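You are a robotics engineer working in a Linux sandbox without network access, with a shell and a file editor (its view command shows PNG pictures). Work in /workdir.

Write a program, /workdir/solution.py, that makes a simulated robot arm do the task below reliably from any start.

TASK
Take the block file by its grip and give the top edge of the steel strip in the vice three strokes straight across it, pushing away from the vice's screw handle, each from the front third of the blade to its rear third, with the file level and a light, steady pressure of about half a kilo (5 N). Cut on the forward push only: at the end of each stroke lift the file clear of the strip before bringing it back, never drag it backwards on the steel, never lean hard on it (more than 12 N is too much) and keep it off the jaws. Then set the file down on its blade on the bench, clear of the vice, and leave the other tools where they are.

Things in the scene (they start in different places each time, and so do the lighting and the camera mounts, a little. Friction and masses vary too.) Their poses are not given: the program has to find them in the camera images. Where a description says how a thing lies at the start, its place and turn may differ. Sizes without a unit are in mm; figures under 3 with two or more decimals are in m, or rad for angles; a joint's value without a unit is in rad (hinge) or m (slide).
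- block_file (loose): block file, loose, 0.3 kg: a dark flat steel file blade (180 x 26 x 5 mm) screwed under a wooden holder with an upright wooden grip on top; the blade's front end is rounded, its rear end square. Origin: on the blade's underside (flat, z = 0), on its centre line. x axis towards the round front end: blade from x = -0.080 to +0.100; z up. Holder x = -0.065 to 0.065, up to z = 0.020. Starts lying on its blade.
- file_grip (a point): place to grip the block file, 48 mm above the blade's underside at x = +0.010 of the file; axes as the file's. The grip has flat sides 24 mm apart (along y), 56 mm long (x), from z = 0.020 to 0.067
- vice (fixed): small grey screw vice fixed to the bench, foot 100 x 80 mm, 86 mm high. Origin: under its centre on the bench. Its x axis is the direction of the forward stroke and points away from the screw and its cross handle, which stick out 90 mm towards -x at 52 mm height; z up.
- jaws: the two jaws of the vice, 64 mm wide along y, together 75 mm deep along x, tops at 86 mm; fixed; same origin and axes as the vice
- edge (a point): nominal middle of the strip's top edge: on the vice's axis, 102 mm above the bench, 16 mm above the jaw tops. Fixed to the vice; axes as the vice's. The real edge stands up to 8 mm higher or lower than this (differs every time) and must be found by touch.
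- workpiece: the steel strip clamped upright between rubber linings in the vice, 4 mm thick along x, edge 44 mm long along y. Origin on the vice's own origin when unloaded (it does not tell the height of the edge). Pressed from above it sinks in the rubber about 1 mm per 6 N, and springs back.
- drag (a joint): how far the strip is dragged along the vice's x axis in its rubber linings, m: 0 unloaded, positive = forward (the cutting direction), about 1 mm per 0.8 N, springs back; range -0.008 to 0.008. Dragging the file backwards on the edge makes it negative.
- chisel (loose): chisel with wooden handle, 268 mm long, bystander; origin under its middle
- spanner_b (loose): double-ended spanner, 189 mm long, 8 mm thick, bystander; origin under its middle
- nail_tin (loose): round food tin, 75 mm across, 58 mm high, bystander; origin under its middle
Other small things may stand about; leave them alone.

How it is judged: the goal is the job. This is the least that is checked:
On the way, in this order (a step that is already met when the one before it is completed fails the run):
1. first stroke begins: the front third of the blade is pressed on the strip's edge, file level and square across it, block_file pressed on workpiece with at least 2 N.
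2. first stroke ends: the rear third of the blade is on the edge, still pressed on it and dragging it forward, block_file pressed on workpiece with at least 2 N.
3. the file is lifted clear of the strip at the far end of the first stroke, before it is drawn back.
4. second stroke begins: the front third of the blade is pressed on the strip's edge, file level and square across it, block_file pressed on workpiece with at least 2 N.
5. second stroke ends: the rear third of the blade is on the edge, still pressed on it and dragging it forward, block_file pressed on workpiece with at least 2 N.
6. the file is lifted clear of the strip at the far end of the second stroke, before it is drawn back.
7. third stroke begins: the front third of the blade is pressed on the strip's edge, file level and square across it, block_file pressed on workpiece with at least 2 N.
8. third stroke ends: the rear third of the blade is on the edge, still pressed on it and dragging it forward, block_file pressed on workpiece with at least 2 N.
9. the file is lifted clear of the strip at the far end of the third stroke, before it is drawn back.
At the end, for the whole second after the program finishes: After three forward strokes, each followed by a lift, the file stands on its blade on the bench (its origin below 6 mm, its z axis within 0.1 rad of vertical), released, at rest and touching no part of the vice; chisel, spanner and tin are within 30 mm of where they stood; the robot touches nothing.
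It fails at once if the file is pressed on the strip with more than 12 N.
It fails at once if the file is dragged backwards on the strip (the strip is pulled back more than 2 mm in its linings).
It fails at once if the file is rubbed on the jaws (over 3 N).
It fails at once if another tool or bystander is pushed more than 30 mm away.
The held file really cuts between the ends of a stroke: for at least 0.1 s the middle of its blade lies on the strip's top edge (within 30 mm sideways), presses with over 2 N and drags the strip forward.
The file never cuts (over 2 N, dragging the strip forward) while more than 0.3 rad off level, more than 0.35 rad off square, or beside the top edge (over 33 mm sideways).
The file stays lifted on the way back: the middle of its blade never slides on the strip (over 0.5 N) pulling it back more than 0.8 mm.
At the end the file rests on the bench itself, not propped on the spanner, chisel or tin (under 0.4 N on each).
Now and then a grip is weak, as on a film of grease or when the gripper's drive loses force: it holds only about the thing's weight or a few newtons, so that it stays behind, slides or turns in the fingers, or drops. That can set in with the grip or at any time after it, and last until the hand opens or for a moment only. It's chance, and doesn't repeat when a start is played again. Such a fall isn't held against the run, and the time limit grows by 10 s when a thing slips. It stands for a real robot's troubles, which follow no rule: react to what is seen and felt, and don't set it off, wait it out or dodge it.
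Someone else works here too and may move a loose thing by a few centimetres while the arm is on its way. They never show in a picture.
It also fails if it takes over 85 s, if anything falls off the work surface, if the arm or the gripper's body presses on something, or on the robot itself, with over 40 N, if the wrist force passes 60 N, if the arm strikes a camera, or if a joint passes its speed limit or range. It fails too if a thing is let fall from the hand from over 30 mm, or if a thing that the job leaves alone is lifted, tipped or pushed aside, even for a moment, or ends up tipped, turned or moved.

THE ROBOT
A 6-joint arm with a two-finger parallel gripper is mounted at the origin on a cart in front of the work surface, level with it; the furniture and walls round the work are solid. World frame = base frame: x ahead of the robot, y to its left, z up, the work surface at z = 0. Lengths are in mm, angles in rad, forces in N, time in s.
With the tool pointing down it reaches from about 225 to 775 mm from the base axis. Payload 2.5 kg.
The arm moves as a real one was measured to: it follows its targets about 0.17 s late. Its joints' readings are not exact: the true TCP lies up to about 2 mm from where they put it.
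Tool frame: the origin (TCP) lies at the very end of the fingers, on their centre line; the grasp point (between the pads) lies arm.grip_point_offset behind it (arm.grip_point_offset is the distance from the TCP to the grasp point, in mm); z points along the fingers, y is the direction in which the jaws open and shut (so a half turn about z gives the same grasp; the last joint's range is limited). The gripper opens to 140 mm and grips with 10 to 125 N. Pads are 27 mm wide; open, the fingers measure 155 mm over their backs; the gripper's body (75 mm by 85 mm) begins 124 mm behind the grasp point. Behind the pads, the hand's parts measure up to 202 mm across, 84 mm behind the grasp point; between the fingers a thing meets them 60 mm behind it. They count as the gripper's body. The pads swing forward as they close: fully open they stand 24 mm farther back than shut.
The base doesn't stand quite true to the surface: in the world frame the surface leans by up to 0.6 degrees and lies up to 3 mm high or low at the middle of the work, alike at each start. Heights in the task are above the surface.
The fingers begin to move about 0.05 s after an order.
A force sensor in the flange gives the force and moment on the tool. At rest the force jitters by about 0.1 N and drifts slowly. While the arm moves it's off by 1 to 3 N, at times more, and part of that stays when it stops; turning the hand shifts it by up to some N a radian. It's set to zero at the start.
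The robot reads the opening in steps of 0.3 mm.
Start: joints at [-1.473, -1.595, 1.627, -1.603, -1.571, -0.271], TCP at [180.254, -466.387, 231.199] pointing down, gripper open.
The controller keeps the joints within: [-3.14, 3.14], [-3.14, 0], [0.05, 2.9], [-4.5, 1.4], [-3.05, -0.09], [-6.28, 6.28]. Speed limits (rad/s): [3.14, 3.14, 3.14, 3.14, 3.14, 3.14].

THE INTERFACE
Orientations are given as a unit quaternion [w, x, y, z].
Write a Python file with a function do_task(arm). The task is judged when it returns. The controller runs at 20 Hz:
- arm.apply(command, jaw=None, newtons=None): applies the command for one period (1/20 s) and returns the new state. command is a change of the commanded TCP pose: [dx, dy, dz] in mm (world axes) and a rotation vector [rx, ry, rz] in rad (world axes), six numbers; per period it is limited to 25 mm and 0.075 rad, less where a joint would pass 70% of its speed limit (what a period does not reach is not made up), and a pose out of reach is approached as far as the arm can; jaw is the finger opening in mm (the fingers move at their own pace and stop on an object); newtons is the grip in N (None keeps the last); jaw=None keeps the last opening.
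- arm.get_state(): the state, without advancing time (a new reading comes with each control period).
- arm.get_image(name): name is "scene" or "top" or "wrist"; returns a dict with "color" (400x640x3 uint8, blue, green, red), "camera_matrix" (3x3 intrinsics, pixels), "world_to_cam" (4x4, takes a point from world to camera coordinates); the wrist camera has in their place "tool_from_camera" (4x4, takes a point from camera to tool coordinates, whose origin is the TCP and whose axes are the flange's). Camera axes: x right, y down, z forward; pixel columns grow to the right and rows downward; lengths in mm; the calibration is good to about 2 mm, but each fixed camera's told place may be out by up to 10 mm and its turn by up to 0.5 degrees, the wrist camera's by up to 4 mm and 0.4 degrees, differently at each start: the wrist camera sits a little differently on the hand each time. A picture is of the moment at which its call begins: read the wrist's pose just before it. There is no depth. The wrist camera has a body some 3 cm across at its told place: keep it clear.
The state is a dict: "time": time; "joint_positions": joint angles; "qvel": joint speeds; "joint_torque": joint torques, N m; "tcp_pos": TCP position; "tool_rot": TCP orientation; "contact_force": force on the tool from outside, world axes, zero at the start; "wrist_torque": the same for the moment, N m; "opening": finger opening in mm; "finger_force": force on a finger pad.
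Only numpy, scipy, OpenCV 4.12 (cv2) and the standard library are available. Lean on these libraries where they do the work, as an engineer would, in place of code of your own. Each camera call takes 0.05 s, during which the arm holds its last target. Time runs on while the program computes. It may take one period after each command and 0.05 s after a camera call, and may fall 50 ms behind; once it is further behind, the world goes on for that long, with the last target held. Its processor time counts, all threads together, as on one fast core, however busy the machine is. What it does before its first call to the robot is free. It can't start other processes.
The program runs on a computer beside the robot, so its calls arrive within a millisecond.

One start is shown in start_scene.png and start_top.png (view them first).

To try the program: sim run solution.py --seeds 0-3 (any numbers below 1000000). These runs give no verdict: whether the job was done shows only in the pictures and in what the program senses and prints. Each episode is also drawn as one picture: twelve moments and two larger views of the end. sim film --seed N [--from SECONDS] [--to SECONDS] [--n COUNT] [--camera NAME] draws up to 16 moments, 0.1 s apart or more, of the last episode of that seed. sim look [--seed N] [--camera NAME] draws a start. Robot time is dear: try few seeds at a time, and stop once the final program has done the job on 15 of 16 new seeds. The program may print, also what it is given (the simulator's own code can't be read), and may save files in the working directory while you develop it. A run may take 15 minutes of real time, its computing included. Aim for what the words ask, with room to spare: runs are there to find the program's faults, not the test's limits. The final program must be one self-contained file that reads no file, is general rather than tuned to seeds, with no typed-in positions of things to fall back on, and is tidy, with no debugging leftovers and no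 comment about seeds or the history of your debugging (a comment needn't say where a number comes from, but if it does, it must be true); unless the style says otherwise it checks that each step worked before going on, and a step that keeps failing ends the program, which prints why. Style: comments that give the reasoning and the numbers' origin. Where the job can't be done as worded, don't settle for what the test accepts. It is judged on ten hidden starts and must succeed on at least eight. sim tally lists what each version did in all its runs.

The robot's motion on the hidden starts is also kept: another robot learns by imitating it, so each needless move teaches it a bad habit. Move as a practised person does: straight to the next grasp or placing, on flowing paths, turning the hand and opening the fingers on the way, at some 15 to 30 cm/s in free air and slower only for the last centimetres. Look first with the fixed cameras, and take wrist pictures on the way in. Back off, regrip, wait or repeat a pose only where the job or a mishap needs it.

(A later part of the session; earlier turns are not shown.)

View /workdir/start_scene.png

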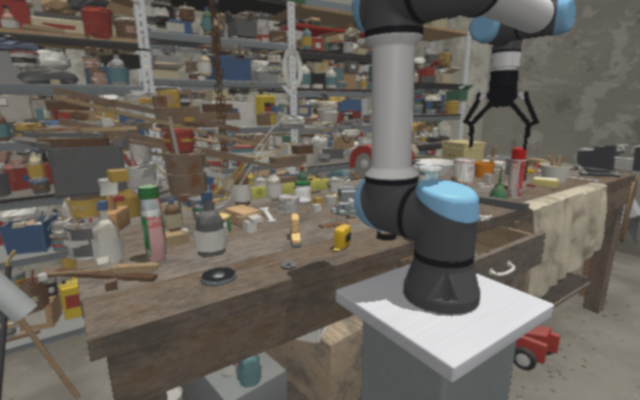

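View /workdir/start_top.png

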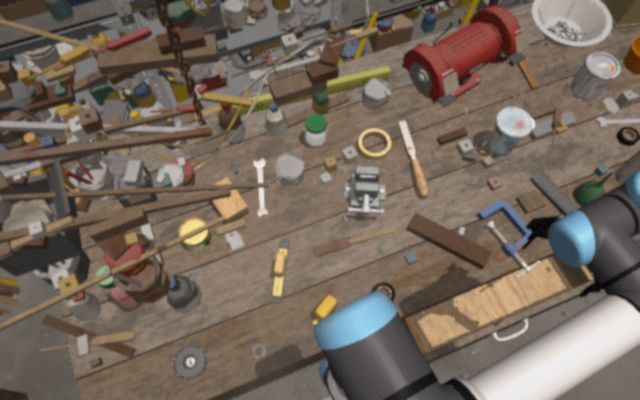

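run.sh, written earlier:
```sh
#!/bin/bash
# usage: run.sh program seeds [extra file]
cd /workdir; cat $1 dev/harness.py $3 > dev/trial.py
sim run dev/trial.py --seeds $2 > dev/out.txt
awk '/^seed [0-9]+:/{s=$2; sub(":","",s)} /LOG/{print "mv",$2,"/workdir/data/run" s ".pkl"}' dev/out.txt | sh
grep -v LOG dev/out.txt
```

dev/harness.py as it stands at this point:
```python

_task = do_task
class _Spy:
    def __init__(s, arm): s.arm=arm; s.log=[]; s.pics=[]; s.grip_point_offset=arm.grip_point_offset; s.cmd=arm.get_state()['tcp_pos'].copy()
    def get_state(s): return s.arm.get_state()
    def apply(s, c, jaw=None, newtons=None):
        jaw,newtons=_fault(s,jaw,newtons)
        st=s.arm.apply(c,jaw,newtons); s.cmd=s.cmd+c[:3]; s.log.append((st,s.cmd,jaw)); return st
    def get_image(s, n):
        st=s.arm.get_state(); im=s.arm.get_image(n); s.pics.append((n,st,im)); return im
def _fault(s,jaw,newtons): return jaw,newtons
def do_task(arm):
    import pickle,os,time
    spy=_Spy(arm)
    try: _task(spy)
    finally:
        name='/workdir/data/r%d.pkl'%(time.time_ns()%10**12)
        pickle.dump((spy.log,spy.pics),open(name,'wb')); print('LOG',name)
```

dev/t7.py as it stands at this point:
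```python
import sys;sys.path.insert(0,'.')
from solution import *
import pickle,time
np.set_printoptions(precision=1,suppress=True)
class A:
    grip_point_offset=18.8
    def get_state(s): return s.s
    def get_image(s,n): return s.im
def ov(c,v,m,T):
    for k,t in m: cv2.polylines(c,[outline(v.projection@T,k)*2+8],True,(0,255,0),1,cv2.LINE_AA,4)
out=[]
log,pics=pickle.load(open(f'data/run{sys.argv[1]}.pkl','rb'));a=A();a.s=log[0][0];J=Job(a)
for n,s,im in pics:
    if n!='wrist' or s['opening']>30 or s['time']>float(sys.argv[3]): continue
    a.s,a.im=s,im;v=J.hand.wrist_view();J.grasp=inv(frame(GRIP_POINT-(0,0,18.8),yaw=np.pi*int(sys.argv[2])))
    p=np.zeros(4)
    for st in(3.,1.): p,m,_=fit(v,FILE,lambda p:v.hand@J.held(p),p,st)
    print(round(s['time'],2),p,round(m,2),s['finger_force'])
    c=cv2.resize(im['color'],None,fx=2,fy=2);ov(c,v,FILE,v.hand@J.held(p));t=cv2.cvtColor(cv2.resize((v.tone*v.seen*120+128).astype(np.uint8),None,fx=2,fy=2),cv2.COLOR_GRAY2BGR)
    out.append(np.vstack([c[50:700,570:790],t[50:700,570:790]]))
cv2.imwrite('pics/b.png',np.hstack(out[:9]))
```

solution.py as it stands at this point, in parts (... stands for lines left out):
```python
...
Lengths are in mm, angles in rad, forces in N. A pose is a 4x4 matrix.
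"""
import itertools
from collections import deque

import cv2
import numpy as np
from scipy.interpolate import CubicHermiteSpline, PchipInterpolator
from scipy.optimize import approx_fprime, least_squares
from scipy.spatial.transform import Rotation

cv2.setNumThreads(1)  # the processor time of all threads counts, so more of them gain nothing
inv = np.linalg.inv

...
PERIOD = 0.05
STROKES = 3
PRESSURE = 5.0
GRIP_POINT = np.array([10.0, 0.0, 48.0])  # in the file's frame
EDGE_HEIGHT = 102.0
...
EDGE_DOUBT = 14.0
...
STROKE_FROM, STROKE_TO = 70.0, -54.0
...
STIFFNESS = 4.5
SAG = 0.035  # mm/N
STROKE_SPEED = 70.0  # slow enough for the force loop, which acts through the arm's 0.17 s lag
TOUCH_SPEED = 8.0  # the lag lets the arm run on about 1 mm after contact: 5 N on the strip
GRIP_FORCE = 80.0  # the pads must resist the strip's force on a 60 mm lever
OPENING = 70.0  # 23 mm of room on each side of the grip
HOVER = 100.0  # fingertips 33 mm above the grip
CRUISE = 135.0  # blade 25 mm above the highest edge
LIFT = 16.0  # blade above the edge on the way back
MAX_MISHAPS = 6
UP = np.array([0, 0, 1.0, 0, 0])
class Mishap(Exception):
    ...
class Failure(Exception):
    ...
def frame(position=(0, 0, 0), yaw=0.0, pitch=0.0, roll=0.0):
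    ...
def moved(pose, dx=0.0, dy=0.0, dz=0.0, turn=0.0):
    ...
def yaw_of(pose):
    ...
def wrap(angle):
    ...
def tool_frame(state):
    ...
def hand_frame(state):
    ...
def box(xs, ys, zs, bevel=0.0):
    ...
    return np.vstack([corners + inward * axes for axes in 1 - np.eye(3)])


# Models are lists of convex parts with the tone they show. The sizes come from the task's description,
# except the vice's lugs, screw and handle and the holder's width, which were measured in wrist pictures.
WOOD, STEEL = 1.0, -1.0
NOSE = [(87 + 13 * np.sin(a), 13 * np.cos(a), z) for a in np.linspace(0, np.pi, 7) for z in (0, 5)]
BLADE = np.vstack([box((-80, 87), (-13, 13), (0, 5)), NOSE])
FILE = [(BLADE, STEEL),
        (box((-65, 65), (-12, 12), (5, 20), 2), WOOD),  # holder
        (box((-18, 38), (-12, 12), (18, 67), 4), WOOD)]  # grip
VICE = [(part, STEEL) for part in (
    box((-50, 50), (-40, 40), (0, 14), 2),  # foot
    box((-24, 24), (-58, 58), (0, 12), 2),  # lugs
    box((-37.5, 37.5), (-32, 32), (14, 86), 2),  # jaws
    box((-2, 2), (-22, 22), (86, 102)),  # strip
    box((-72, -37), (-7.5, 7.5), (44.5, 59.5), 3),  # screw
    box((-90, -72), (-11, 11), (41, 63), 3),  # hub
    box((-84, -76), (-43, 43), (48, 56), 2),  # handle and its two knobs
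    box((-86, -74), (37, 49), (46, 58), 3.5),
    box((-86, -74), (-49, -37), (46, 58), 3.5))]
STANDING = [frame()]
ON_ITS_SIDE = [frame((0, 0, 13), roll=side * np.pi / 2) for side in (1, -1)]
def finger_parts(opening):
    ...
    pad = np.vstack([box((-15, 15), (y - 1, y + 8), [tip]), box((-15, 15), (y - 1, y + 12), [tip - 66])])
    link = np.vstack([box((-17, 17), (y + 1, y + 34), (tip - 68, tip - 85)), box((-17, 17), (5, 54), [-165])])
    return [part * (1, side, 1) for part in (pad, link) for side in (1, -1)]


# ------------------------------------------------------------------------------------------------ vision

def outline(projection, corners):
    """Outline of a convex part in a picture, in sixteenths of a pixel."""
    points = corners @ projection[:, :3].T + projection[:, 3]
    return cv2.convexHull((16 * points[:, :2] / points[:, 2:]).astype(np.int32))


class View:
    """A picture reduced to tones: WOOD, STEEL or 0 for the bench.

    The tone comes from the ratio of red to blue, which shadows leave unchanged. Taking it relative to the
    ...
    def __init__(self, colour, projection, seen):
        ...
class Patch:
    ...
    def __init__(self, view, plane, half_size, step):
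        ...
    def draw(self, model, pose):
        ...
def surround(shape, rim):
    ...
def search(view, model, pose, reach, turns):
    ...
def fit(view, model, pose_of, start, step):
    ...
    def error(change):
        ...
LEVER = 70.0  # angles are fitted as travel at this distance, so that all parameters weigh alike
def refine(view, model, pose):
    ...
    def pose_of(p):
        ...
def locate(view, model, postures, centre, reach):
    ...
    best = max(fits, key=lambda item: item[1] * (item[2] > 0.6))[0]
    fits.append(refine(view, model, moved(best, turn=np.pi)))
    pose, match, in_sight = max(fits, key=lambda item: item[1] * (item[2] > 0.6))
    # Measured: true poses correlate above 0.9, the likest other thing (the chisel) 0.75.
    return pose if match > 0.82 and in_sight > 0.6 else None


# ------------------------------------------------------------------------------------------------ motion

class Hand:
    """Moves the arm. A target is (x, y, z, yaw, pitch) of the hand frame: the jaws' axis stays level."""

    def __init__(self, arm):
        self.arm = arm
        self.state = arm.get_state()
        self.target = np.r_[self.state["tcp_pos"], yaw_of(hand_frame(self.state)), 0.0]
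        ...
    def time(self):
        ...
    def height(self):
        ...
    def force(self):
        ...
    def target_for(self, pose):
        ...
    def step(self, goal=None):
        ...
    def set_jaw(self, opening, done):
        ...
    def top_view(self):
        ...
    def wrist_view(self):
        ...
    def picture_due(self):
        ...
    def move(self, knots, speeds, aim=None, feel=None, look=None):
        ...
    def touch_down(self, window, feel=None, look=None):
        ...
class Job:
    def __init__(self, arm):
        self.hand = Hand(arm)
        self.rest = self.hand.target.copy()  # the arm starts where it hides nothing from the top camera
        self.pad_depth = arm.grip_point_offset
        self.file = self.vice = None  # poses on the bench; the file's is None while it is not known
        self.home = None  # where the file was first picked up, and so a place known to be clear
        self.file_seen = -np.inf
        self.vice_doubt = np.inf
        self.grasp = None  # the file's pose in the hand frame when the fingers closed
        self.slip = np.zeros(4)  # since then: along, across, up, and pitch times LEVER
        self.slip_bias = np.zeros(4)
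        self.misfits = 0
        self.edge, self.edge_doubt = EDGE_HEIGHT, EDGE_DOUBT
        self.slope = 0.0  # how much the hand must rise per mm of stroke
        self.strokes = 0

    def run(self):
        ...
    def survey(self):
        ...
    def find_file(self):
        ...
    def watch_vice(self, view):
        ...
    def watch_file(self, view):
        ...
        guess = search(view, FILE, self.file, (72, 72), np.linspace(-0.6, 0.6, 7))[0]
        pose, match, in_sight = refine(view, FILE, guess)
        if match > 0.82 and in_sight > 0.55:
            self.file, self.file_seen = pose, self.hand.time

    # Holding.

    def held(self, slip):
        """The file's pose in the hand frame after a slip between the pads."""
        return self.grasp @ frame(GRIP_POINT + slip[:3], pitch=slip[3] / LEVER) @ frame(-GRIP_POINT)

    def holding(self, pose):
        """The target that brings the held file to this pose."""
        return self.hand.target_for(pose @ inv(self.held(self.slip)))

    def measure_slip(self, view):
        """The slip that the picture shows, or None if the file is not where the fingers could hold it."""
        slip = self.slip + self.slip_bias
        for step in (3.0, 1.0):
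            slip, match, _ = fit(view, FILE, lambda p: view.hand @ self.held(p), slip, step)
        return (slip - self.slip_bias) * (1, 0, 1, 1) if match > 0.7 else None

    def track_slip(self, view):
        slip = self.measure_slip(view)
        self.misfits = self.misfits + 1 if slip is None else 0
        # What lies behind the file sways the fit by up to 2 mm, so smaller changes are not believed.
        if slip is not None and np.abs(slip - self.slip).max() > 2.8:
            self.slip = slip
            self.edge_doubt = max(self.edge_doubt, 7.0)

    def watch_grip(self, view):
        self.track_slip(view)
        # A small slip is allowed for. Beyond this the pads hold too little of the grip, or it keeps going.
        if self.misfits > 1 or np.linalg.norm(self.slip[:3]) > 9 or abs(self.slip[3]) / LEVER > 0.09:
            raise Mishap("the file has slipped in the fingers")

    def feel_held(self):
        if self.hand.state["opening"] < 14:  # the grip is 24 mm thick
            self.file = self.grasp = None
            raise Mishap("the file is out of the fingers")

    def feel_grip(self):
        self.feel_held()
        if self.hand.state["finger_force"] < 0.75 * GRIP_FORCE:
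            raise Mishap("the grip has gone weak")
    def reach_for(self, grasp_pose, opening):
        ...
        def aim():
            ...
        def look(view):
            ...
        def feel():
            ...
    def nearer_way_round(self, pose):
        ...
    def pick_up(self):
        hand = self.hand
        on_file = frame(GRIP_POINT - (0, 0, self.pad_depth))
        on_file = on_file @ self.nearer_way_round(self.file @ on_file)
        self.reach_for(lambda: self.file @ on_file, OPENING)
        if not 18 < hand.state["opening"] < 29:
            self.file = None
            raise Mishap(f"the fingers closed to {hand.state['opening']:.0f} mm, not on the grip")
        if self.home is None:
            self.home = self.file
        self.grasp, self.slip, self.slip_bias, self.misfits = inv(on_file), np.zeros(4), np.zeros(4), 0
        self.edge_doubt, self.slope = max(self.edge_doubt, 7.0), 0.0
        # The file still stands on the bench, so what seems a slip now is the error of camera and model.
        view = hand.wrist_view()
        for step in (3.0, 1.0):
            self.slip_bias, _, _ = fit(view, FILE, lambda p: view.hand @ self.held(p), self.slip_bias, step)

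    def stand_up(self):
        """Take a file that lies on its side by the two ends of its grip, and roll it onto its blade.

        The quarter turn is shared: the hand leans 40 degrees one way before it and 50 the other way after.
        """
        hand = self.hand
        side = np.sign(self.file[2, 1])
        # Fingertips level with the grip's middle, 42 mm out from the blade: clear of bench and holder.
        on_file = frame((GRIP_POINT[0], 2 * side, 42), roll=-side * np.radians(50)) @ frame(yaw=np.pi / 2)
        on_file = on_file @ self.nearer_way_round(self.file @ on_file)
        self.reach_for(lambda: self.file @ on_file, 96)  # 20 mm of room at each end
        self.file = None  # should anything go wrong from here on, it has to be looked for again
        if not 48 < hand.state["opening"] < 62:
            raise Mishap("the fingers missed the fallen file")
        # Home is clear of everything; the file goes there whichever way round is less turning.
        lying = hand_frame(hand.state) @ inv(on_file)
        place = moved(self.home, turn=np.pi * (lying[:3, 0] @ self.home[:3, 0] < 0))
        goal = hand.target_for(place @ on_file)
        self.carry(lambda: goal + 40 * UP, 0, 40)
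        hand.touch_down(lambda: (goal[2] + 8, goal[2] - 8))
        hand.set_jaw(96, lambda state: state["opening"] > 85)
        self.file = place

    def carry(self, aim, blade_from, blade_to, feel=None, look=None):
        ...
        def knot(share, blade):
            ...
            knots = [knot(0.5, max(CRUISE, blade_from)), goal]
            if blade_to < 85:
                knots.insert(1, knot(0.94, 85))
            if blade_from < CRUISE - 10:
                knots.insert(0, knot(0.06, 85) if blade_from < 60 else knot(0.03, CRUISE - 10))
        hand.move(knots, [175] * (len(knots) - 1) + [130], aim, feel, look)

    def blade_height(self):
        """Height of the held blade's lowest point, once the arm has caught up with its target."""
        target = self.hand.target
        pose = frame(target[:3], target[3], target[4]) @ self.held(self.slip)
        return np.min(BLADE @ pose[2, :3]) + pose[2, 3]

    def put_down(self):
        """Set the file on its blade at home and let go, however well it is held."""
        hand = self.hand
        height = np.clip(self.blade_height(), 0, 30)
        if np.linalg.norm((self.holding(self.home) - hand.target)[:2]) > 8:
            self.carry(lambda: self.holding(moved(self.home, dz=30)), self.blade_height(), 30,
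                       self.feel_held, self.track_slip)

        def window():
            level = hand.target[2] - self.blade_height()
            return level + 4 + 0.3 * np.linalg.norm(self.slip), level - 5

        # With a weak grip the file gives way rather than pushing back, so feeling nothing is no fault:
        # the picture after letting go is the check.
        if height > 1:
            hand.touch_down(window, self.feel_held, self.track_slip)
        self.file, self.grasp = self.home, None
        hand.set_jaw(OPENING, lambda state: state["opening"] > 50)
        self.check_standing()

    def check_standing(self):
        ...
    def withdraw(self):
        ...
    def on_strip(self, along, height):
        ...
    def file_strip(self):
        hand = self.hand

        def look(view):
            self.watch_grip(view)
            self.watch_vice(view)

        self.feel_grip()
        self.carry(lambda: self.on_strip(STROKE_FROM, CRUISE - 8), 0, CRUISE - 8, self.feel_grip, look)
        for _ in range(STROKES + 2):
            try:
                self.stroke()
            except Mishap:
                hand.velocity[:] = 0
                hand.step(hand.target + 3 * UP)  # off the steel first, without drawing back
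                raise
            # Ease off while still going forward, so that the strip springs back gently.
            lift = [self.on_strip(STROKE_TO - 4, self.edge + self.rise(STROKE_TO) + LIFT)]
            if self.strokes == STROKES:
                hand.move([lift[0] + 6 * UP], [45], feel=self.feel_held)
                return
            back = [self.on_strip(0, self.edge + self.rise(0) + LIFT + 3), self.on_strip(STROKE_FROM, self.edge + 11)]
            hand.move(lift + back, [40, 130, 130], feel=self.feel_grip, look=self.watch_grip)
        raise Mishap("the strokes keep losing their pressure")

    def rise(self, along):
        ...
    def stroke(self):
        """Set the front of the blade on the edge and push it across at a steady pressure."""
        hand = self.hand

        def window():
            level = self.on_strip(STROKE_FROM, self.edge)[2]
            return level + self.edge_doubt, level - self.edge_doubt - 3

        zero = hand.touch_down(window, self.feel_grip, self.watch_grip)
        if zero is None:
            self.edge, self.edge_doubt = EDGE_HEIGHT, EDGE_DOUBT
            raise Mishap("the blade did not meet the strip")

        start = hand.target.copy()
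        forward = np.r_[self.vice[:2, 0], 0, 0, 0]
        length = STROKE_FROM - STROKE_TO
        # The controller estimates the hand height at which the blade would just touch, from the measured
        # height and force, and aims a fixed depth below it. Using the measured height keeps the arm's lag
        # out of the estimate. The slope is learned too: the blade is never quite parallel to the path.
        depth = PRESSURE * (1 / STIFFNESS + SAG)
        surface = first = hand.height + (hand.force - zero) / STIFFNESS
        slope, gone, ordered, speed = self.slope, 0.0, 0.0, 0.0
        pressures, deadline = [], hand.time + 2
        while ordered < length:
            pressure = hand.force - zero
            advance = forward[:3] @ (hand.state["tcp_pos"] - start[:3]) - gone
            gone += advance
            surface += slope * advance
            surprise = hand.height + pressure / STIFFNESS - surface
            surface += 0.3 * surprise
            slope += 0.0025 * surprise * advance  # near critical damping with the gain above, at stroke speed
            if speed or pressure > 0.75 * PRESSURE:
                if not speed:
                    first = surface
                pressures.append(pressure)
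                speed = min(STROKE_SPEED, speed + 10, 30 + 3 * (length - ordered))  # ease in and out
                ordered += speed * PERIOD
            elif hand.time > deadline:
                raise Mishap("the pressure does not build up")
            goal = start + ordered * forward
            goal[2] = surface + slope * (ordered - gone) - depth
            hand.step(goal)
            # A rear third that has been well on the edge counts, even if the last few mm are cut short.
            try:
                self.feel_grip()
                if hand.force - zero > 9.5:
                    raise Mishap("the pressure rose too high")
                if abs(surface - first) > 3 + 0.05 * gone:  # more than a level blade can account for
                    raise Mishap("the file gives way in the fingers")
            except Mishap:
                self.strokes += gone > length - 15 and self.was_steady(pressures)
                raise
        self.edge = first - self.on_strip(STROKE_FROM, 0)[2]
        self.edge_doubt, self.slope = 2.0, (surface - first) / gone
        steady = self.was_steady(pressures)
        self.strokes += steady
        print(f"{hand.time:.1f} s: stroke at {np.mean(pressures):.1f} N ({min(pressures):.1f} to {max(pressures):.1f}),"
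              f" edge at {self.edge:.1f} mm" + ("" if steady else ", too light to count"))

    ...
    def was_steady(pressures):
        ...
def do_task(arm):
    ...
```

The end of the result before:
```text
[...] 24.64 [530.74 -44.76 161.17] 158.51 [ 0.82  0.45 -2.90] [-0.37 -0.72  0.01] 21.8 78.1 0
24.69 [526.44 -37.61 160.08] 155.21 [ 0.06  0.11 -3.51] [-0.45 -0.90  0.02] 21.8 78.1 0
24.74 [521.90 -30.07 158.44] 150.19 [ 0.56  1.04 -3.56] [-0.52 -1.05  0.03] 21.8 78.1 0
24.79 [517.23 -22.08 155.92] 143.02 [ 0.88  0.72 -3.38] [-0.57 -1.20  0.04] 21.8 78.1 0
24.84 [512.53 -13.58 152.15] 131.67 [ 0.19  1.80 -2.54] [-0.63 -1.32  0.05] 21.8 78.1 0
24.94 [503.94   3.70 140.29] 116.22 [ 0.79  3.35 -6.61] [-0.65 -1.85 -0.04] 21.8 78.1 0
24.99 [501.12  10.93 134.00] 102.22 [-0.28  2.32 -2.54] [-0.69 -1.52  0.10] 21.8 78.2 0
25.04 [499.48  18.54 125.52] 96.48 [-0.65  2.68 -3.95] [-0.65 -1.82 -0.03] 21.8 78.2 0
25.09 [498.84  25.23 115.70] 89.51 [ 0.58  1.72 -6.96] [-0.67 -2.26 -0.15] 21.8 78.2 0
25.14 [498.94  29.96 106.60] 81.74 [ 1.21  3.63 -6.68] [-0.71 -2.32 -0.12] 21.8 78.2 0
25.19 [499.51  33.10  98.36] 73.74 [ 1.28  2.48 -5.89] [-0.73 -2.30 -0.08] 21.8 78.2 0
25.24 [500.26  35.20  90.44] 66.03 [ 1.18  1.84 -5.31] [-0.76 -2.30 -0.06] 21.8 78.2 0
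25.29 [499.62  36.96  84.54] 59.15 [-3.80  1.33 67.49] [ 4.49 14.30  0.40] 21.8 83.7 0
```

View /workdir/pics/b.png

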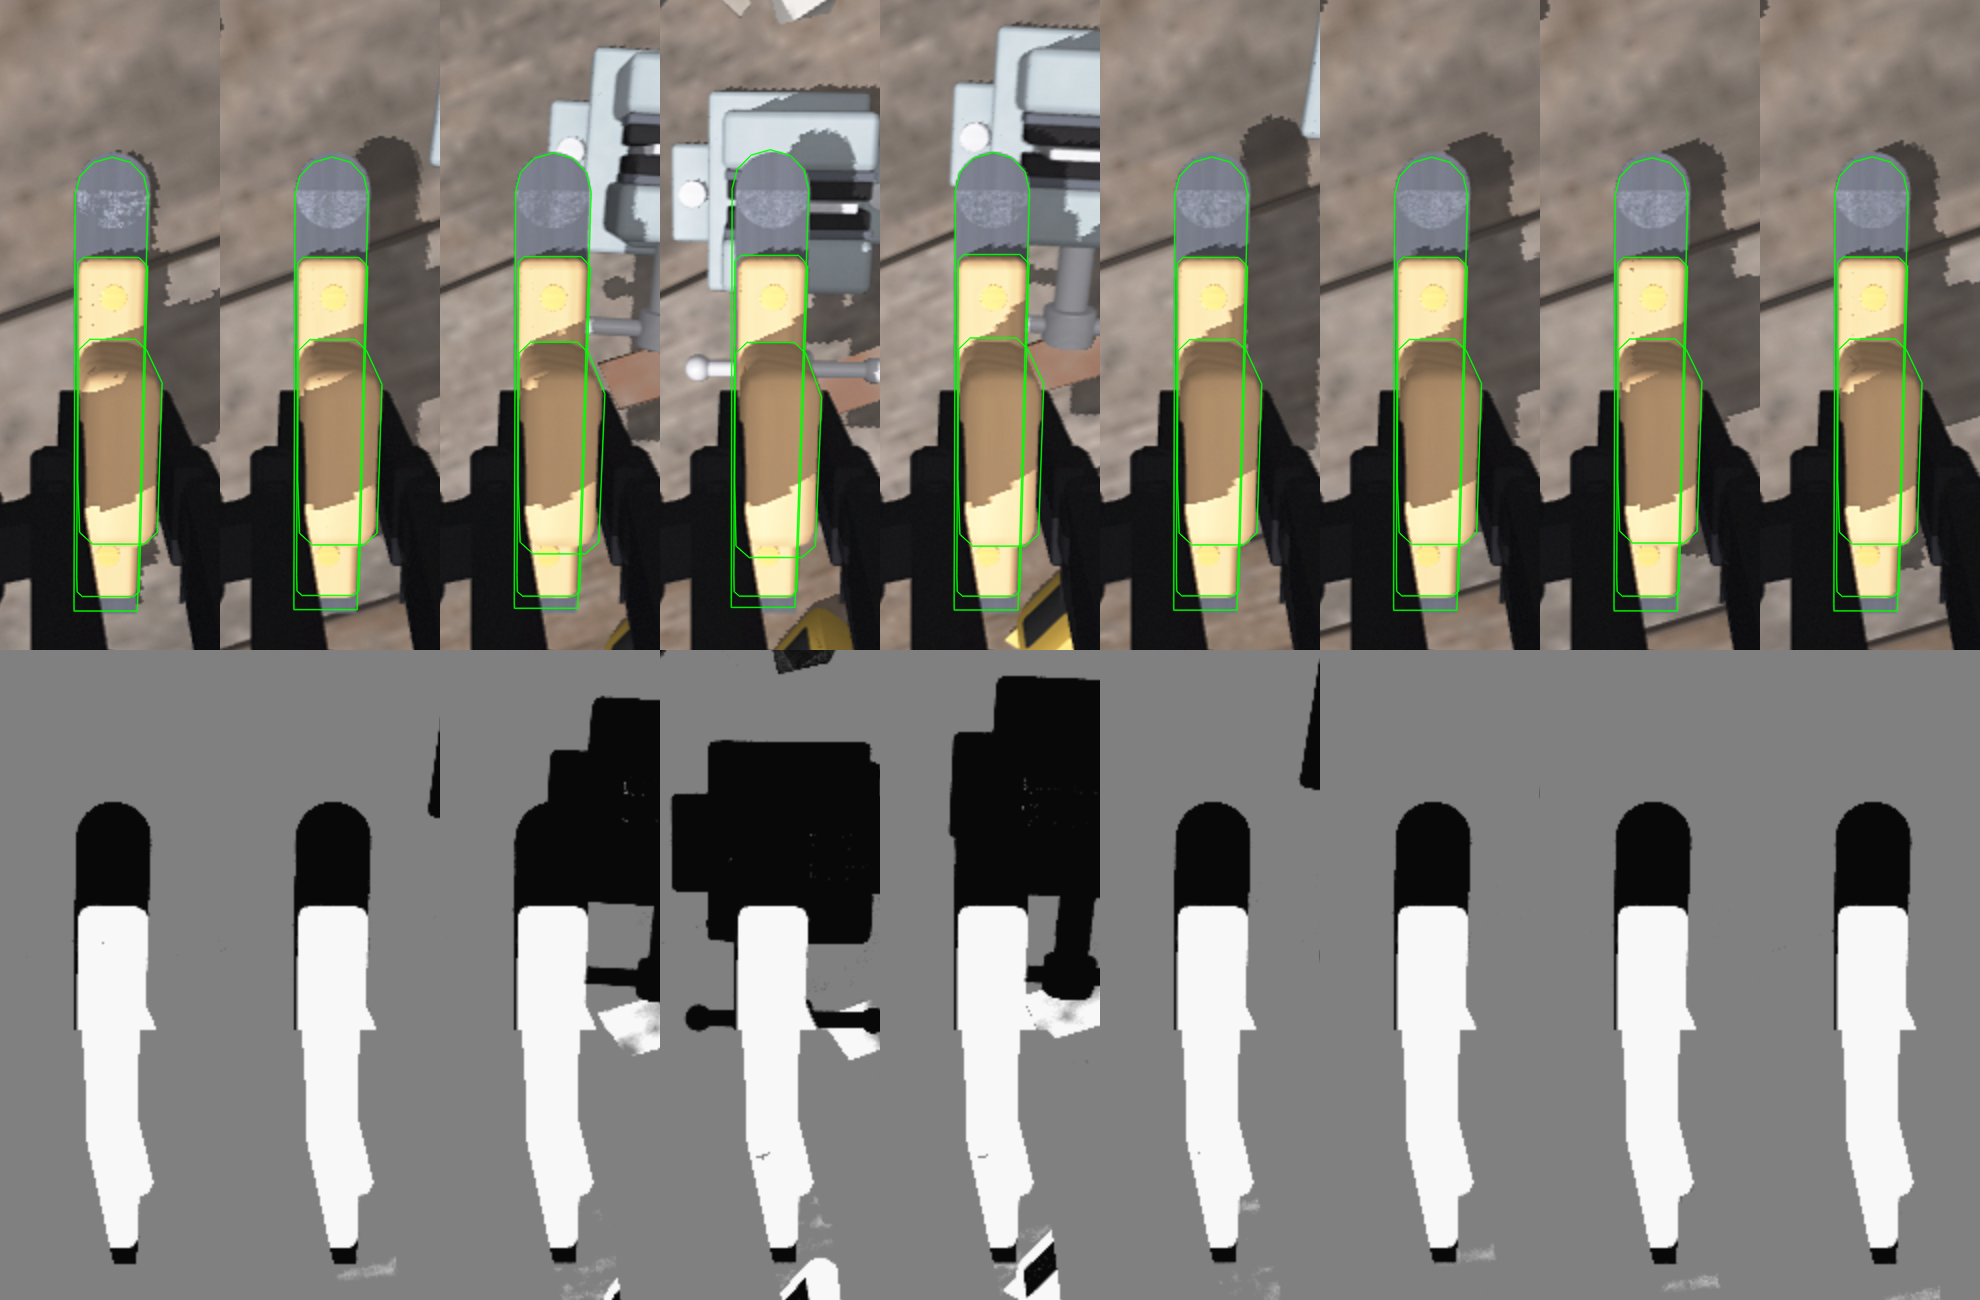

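```bash
cd /workdir; rm data/r[0-9]*.pkl; python3 - <<'E'
s=open('solution.py').read()
def between(a,b,new):
    global s
    i=s.index(a);j=s.index(b,i);s=s[:i]+new+s[j:]
def rep(a,b):
    global s
    assert s.count(a)==1,(a,s.count(a));s=s.replace(a,b)
between('''        self.slip = np.zeros(4)''','''        self.edge, self.edge_doubt = EDGE''','''        self.ends = None  # the wrist picture's rows of the two ends of the wood at that time
        self.droop = 0.0  # how far the blade's lowest point has come down since, by slipping
''')
between('    def held(self, slip)','    def feel_held','''    def holding(self, pose):
        """The target that brings the held file to this pose."""
        return self.hand.target_for(pose @ inv(self.grasp))

    def measure_slip(self, view):
        """Update the droop from a picture, and say whether the file has moved in the fingers."""
        def held(slip):  # a slide down the pads and a turn between them
            return view.hand @ self.grasp @ frame(GRIP_POINT - (0, 0, slip[0]), pitch=slip[1] / LEVER) @ frame(-GRIP_POINT)

        def rows(slip):
            return np.percentile(project(view.projection @ held(slip), WOODWORK)[:, 1], (0, 100))

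        ends = wood_ends(view, held((0, 0)))
        if ends is None:
            self.droop = 35.0  # any more and it would be out of the pads
            return True
        if np.abs(ends - self.ends).max() < 1.6:  # pixels: a slide of 2 mm or a turn of 0.04 rad
            self.droop = 0.0
            return False
        wanted = rows((0, 0)) + ends - self.ends
        slide, turn = least_squares(lambda slip: rows(slip) - wanted, (0, 0), bounds=((-10, -40), (35, 40)), max_nfev=8).x
        self.droop = max(slide, 0) + 90 * abs(turn) / LEVER  # the blade's ends are 90 mm from the grip
        return True

    def watch_grip(self, view):
        if self.measure_slip(view):
            raise Mishap("the file has slipped in the fingers")

''')
between('''        self.grasp, self.slip,''','    def stand_up','''        self.grasp, self.droop = inv(on_file), 0.0
        self.edge_doubt, self.slope = max(self.edge_doubt, 6.0), 0.0  # a new grip sits a little differently
        view = hand.wrist_view()
        self.ends = wood_ends(view, view.hand @ self.grasp)
        if self.ends is None:
            self.file = self.grasp = None
            raise Mishap("what the fingers hold does not look like the file")

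''')
between('    def blade_height','        self.file, self.grasp = self.home, None','''    def put_down(self):
        """Set the file on its blade at home and let go, however well it is held."""
        hand = self.hand
        down = self.holding(self.home)

        def window():  # the droop is a rough figure, hence the extra third
            return down[2] + 3 + 1.3 * self.droop, down[2] - 3

        if hand.target[2] > down[2] + 1:
            self.measure_slip(hand.wrist_view())
            if np.linalg.norm((down - hand.target)[:2]) > 8:
                self.carry(lambda: down + UP * (35 + self.droop), down[2], self.feel_held, self.measure_slip)
            # In a weak grip the file gives way rather than pushing back, so feeling nothing is no fault:
            # the picture after letting go is the check.
            hand.touch_down(window, self.feel_held, self.measure_slip)
''')
between('    def carry','    def put_down','''    def carry(self, aim, bench, feel=None, look=None):
        """Take the file to aim() in an arch that clears the vice; at hand height `bench` it would stand."""
        hand = self.hand
        start, goal = hand.target, aim()
        bench += self.droop

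        def knot(share, blade):
            return np.where(UP, bench + blade, start + share * (goal - start))

        knots = [goal]
        if np.linalg.norm((goal - start)[:2]) + 100 * np.linalg.norm((goal - start)[3:]) > 30:
            # Below the tops of the jaws the file goes almost straight up or down.
            knots = [knot(0.5, CRUISE), goal]
            if goal[2] < bench + 85:
                knots.insert(1, knot(0.94, 85))
            if start[2] < bench + 60:
                knots.insert(0, knot(0.06, 85))
        hand.move(knots, [175] * (len(knots) - 1) + [130], aim, feel, look)

''')
rep("self.carry(lambda: goal + 40 * UP, 0, 40)","self.droop = 0.0\n        self.carry(lambda: goal + 40 * UP, goal[2])")
rep("CRUISE - 8), 0, CRUISE - 8, self.feel_grip","CRUISE - 8), hand.target[2], self.feel_grip")
rep("hand.step(hand.target + 3 * UP)  # off the steel first, without drawing back","hand.move([self.on_strip(0, CRUISE) * UP + hand.target * (1 - UP)], [100])  # off the steel first")
rep('''def outline(projection, corners):
    """Outline of a convex part in a picture, in sixteenths of a pixel."""
    points = corners @ projection[:, :3].T + projection[:, 3]
    return cv2.convexHull((16 * points[:, :2] / points[:, 2:]).astype(np.int32))
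''','''def project(projection, points):
    points = points @ projection[:, :3].T + projection[:, 3]
    return points[:, :2] / points[:, 2:]


def outline(projection, corners):
    """Outline of a convex part in a picture, in sixteenths of a pixel."""
    return cv2.convexHull((16 * project(projection, corners)).astype(np.int32))
''')
between('BLADE = np','VICE = [','''BLADE = np.vstack([box((-80, 87), (-13, 13), (0, 5)), NOSE])
HOLDER = box((-65, 65), (-12, 12), (5, 20), 2)
GRIP = box((-18, 38), (-12, 12), (18, 67), 4)
WOODWORK = np.vstack([HOLDER, GRIP])
FILE = [(BLADE, STEEL), (HOLDER, WOOD), (GRIP, WOOD)]
''')
rep('''

# ------------------------------------------------------------------------------------------------ motion''','''

def wood_ends(view, pose):
    """First and last row of the held file's wood in a wrist picture, or None if it is not there.

    The held file runs up the picture. Both ends of its wood show against its own blade, so whatever lies
    behind it, the equally grey vice above all, cannot disturb them.
    """
    column, row = project(view.projection @ pose, GRIP_POINT[None])[0].astype(int)
    profile = np.percentile(view.tone[:, column - 8:column + 5], 75, axis=1)  # the band allows for camera error
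    runs, _ = ndimage.label(ndimage.binary_closing(profile > 0, iterations=2))  # glints leave small holes
    rows = np.nonzero(runs == runs[row])[0]
    if not runs[row] or len(rows) < 100:  # about 170 when properly held
        return None
    # The tones in the two rows at a boundary place it within the pixel.
    return np.array([rows[0] - profile[rows[0] - 1:rows[0] + 1].mean(), rows[-1] + profile[rows[-1]:rows[-1] + 2].mean()])


# ------------------------------------------------------------------------------------------------ motion''')
rep("from scipy.interpolate","from scipy import ndimage\nfrom scipy.interpolate")
open('solution.py','w').write(s)
h=open('dev/harness.py').read()
h=h.replace("pickle.dump((spy.log,spy.pics),open(name,'wb'))","pickle.dump((spy.log,spy.pics[::1+len(spy.pics)//82]),open(name,'wb'))")
open('dev/harness.py','w').write(h)
E
cat > dev/t7.py <<'E'
import sys;sys.path.insert(0,'.')
from solution import *
import pickle,time
np.set_printoptions(precision=1,suppress=True)
class A:
    grip_point_offset=18.8
    def get_state(s): return s.s
    def get_image(s,n): return s.im
log,pics=pickle.load(open(f'data/run{sys.argv[1]}.pkl','rb'));a=A();a.s=log[0][0];J=Job(a)
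for n,s,im in pics:
    if n!='wrist' or s['opening']>30: J.ends=None;continue
    a.s,a.im=s,im;v=J.hand.wrist_view();J.grasp=inv(frame(GRIP_POINT-(0,0,18.8),yaw=np.pi*int(sys.argv[2])))
    e=wood_ends(v,v.hand@J.grasp)
    if J.ends is None: J.ends=e;print('\nref',e)
    print(round(s['time'],1),e-J.ends,int(J.measure_slip(v)),round(J.droop,1),end=' | ')
E
python3 dev/t7.py 2 0; python3 dev/t7.py 0 1; python3 dev/t7.py 9 1
```

```text

ref [153. 323.]
4.7 [0. 0.] 0 0.0 | 5.2 [0. 0.] 0 0.0 | 5.7 [0. 0.] 0 0.0 | 6.1 [0. 0.] 0 0.0 | 6.6 [0. 0.] 0 0.0 | 7.1 [0. 0.] 0 0.0 | 7.4 [0. 0.] 0 0.0 | 7.8 [0. 0.] 0 0.0 | 8.1 [0. 0.] 0 0.0 | 8.4 [0. 0.] 0 0.0 | 8.7 [0. 0.] 0 0.0 | 9.0 [0. 0.] 0 0.0 | 9.3 [0. 0.] 0 0.0 | 
ref [153.  323.5]
10.3 [0. 0.] 0 0.0 | 10.8 [ 0.  -0.5] 0 0.0 | 11.3 [ 0.  -0.5] 0 0.0 | 11.7 [ 0.  -0.5] 0 0.0 | 12.2 [ 0.  -0.5] 0 0.0 | 12.7 [-0.  -0.5] 0 0.0 | 13.0 [ 0.  -0.5] 0 0.0 | 13.4 [ 0.  -0.5] 0 0.0 | 13.7 [ 0.  -0.5] 0 0.0 | 14.0 [ 0.  -0.5] 0 0.0 | 14.3 [ 0.  -0.5] 0 0.0 | 14.6 [ 0.  -0.5] 0 0.0 | 14.9 [ 0.  -0.5] 0 0.0 | 15.2 [ 0.  -0.5] 0 0.0 | 
ref [153. 323.]
16.2 [0. 0.] 0 0.0 | 16.7 [-0.  0.] 0 0.0 | 17.2 [0. 0.] 0 0.0 | 17.5 [0. 0.] 0 0.0 | 17.9 [0. 0.] 0 0.0 | 18.4 [-0.1  0. ] 0 0.0 | 18.8 [-0.5  0. ] 0 0.0 | 19.1 [0. 0.] 0 0.0 | 19.6 [0. 0.] 0 0.0 | 19.9 [0. 0.] 0 0.0 | 20.2 [0. 0.] 0 0.0 | 20.5 [0. 0.] 0 0.0 | 20.8 [0. 0.] 0 0.0 | 21.1 [0. 0.] 0 0.0 | 21.4 [0. 0.] 0 0.0 | 
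ref [153. 323.]
22.6 [0. 0.] 0 0.0 | 23.1 [0. 0.] 0 0.0 | 23.6 [0. 0.] 0 0.0 | 24.0 [0. 0.] 0 0.0 | 24.3 [0. 0.] 0 0.0 | 24.8 [-0.1  0. ] 0 0.0 | 
ref [122.7 299.5]
5.0 [0. 0.] 0 0.0 | 5.5 [-0.  0.] 0 0.0 | 6.0 [-0.  0.] 0 0.0 | 6.5 [-0.2  0. ] 0 0.0 | 7.0 [0.1 0. ] 0 0.0 | 7.3 [0.3 0. ] 0 0.0 | 7.7 [0.3 0. ] 0 0.0 | 8.0 [0.3 0. ] 0 0.0 | 8.2 [0.3 0. ] 0 0.0 | 8.6 [0.3 0. ] 0 0.0 | 8.8 [0.3 0. ] 0 0.0 | 9.2 [0.3 0. ] 0 0.0 | 9.4 [0.3 0. ] 0 0.0 | 9.8 [0.3 0. ] 0 0.0 | 10.1 [0.3 0. ] 0 0.0 | 12.6 [-0.6 -1. ] 0 0.0 | 12.9 [ 0.3 -0.5] 0 0.0 | 13.4 [ 0.3 -0.5] 0 0.0 | 13.9 [0.3 0. ] 0 0.0 | 14.2 [0.3 0. ] 0 0.0 | 14.6 [0.3 0. ] 0 0.0 | 14.8 [0.3 0. ] 0 0.0 | 15.2 [0.3 0. ] 0 0.0 | 17.6 [-0.6 -1. ] 0 0.0 | 17.9 [ 0.3 -0.5] 0 0.0 | 18.4 [ 0.3 -0.5] 0 0.0 | 18.9 [0.3 0. ] 0 0.0 | 19.2 [0.3 0. ] 0 0.0 | 19.5 [0.3 0. ] 0 0.0 | 19.8 [0.3 0. ] 0 0.0 | 20.1 [0.3 0. ] 0 0.0 | 20.4 [0.3 0. ] 0 0.0 | 20.7 [0.3 0. ] 0 0.0 | 23.6 [0.3 0. ] 0 0.0 | 24.0 [ 0.3 -0.5] 0 0.0 | 24.5 [ 0.3 -0.5] 0 0.0 | 25.0 [-0.  0.] 0 0.0 | 25.5 [0. 0.] 0 0.0 | 25.9 [0.1 0. ] 0 0.0 | 26.3 [0. 0.] 0 0.0 | 26.6 [-0.  0.] 0 0.0 | 26.9 [-0.  0.] 0 0.0 | 27.2 [-0.  0.] 0 0.0 | 27.5 [-0.  0.] 0 0.0 | 27.8 [0. 0.] 0 0.0 | 
ref [124.  300.4]
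5.9 [0. 0.] 0 0.0 | 6.3 [-0.7 -3.4] 1 4.8 | 6.8 [-0.6 -3.4] 1 4.8 | 7.2 [-0.7 -3.4] 1 4.8 | 7.7 [-0.9 -3.4] 1 4.7 | 8.2 [-1.  -3.4] 1 4.7 | 8.6 [-0.7 -3.4] 1 4.8 | 9.1 [-0.8 -3.4] 1 4.7 | 9.5 [-0.9 -3.4] 1 4.7 | 9.9 [-0.9 -3.4] 1 4.7 | 20.7 [-0.9 -3.4] 1 4.7 | 26.8 [-0.9 -3.4] 1 4.7 | 32.1 [-0.9 -3.4] 1 4.7 |
```

```bash
cd /workdir; python3 - <<'E'
s=open('solution.py').read()
s=s.replace("""            # Ease off while still going""","""            hand.looked = hand.time + 0.1  # no picture until the load is off: it bends the pads, like a slip
            # Ease off while still going""")
open('solution.py','w').write(s)
E
dev/run.sh solution.py 1-4; python3 dev/plot.py 1,3
```

View /workdir/pics/a.png

```text
seed 1: ran (51.02 s, 0.32 s of it while the program computed)
  peaks (forces smoothed over 0.04 s; joint_speed as a share of its limit): {'wrist_N': 16.36, 'joint_speed': 0.28}
  printed:
    5.7 s, after 0 strokes: the grip has gone weak
    11.2 s, after 0 strokes: the grip has gone weak
    13.6 s, after 0 strokes: the file has slipped in the fingers
    20.4 s, after 0 strokes: the file has slipped in the fingers
    27.8 s, after 0 strokes: the file has slipped in the fingers
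    34.5 s, after 0 strokes: the file has slipped in the fingers
    42.2 s, after 0 strokes: the file has slipped in the fingers
    Stopped: too many mishaps
seed 2: ran (27.8 s, 0.25 s of it while the program computed)
  peaks (forces smoothed over 0.04 s; joint_speed as a share of its limit): {'wrist_N': 10.12, 'joint_speed': 0.25}; upsets: ['block_file was moved 19 mm at 2.7 s']
  printed:
    11.8 s: stroke at 5.1 N (3.9 to 5.9), edge at 99.1 mm
    16.7 s: stroke at 5.2 N (3.8 to 6.0), edge at 99.1 mm
    21.6 s: stroke at 5.1 N (3.8 to 5.8), edge at 99.1 mm
    Done: three strokes made, and the file stands on the bench.
seed 3: ran (41.61 s, 0.31 s of it while the program computed)
  peaks (forces smoothed over 0.04 s; joint_speed as a share of its limit): {'wrist_N': 18.19, 'joint_speed': 0.54}; upsets: ['block_file was moved 25 mm at 2.5 s']
  printed:
    5.7 s, after 0 strokes: the file has slipped in the fingers
    10.2 s, after 0 strokes: the file has slipped in the fingers
    17.3 s, after 0 strokes: the file has slipped in the fingers
    23.2 s, after 0 strokes: the file has slipped in the fingers
    28.2 s, after 0 strokes: the file has slipped in the fingers
    34.6 s, after 0 strokes: the file has slipped in the fingers
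    38.1 s, after 0 strokes: the grip has gone weak
    Stopped: too many mishaps
seed 4: ran (26.7 s, 0.3 s of it while the program computed)
  peaks (forces smoothed over 0.04 s; joint_speed as a share of its limit): {'wrist_N': 13.63, 'joint_speed': 0.26}
  printed:
    10.5 s: stroke at 5.3 N (3.9 to 6.5), edge at 109.0 mm
    15.3 s: stroke at 5.3 N (3.9 to 6.8), edge at 109.0 mm
    20.2 s: stroke at 5.3 N (3.8 to 6.1), edge at 108.9 mm
    Done: three strokes made, and the file stands on the bench.
seed 1 drawn, picture: /workdir/pics/film_23_1.png
seed 2 drawn, picture: /workdir/pics/film_23_2.png
seed 3 drawn, picture: /workdir/pics/film_23_3.png
seed 4 drawn, picture: /workdir/pics/film_23_4.png
4 run
```

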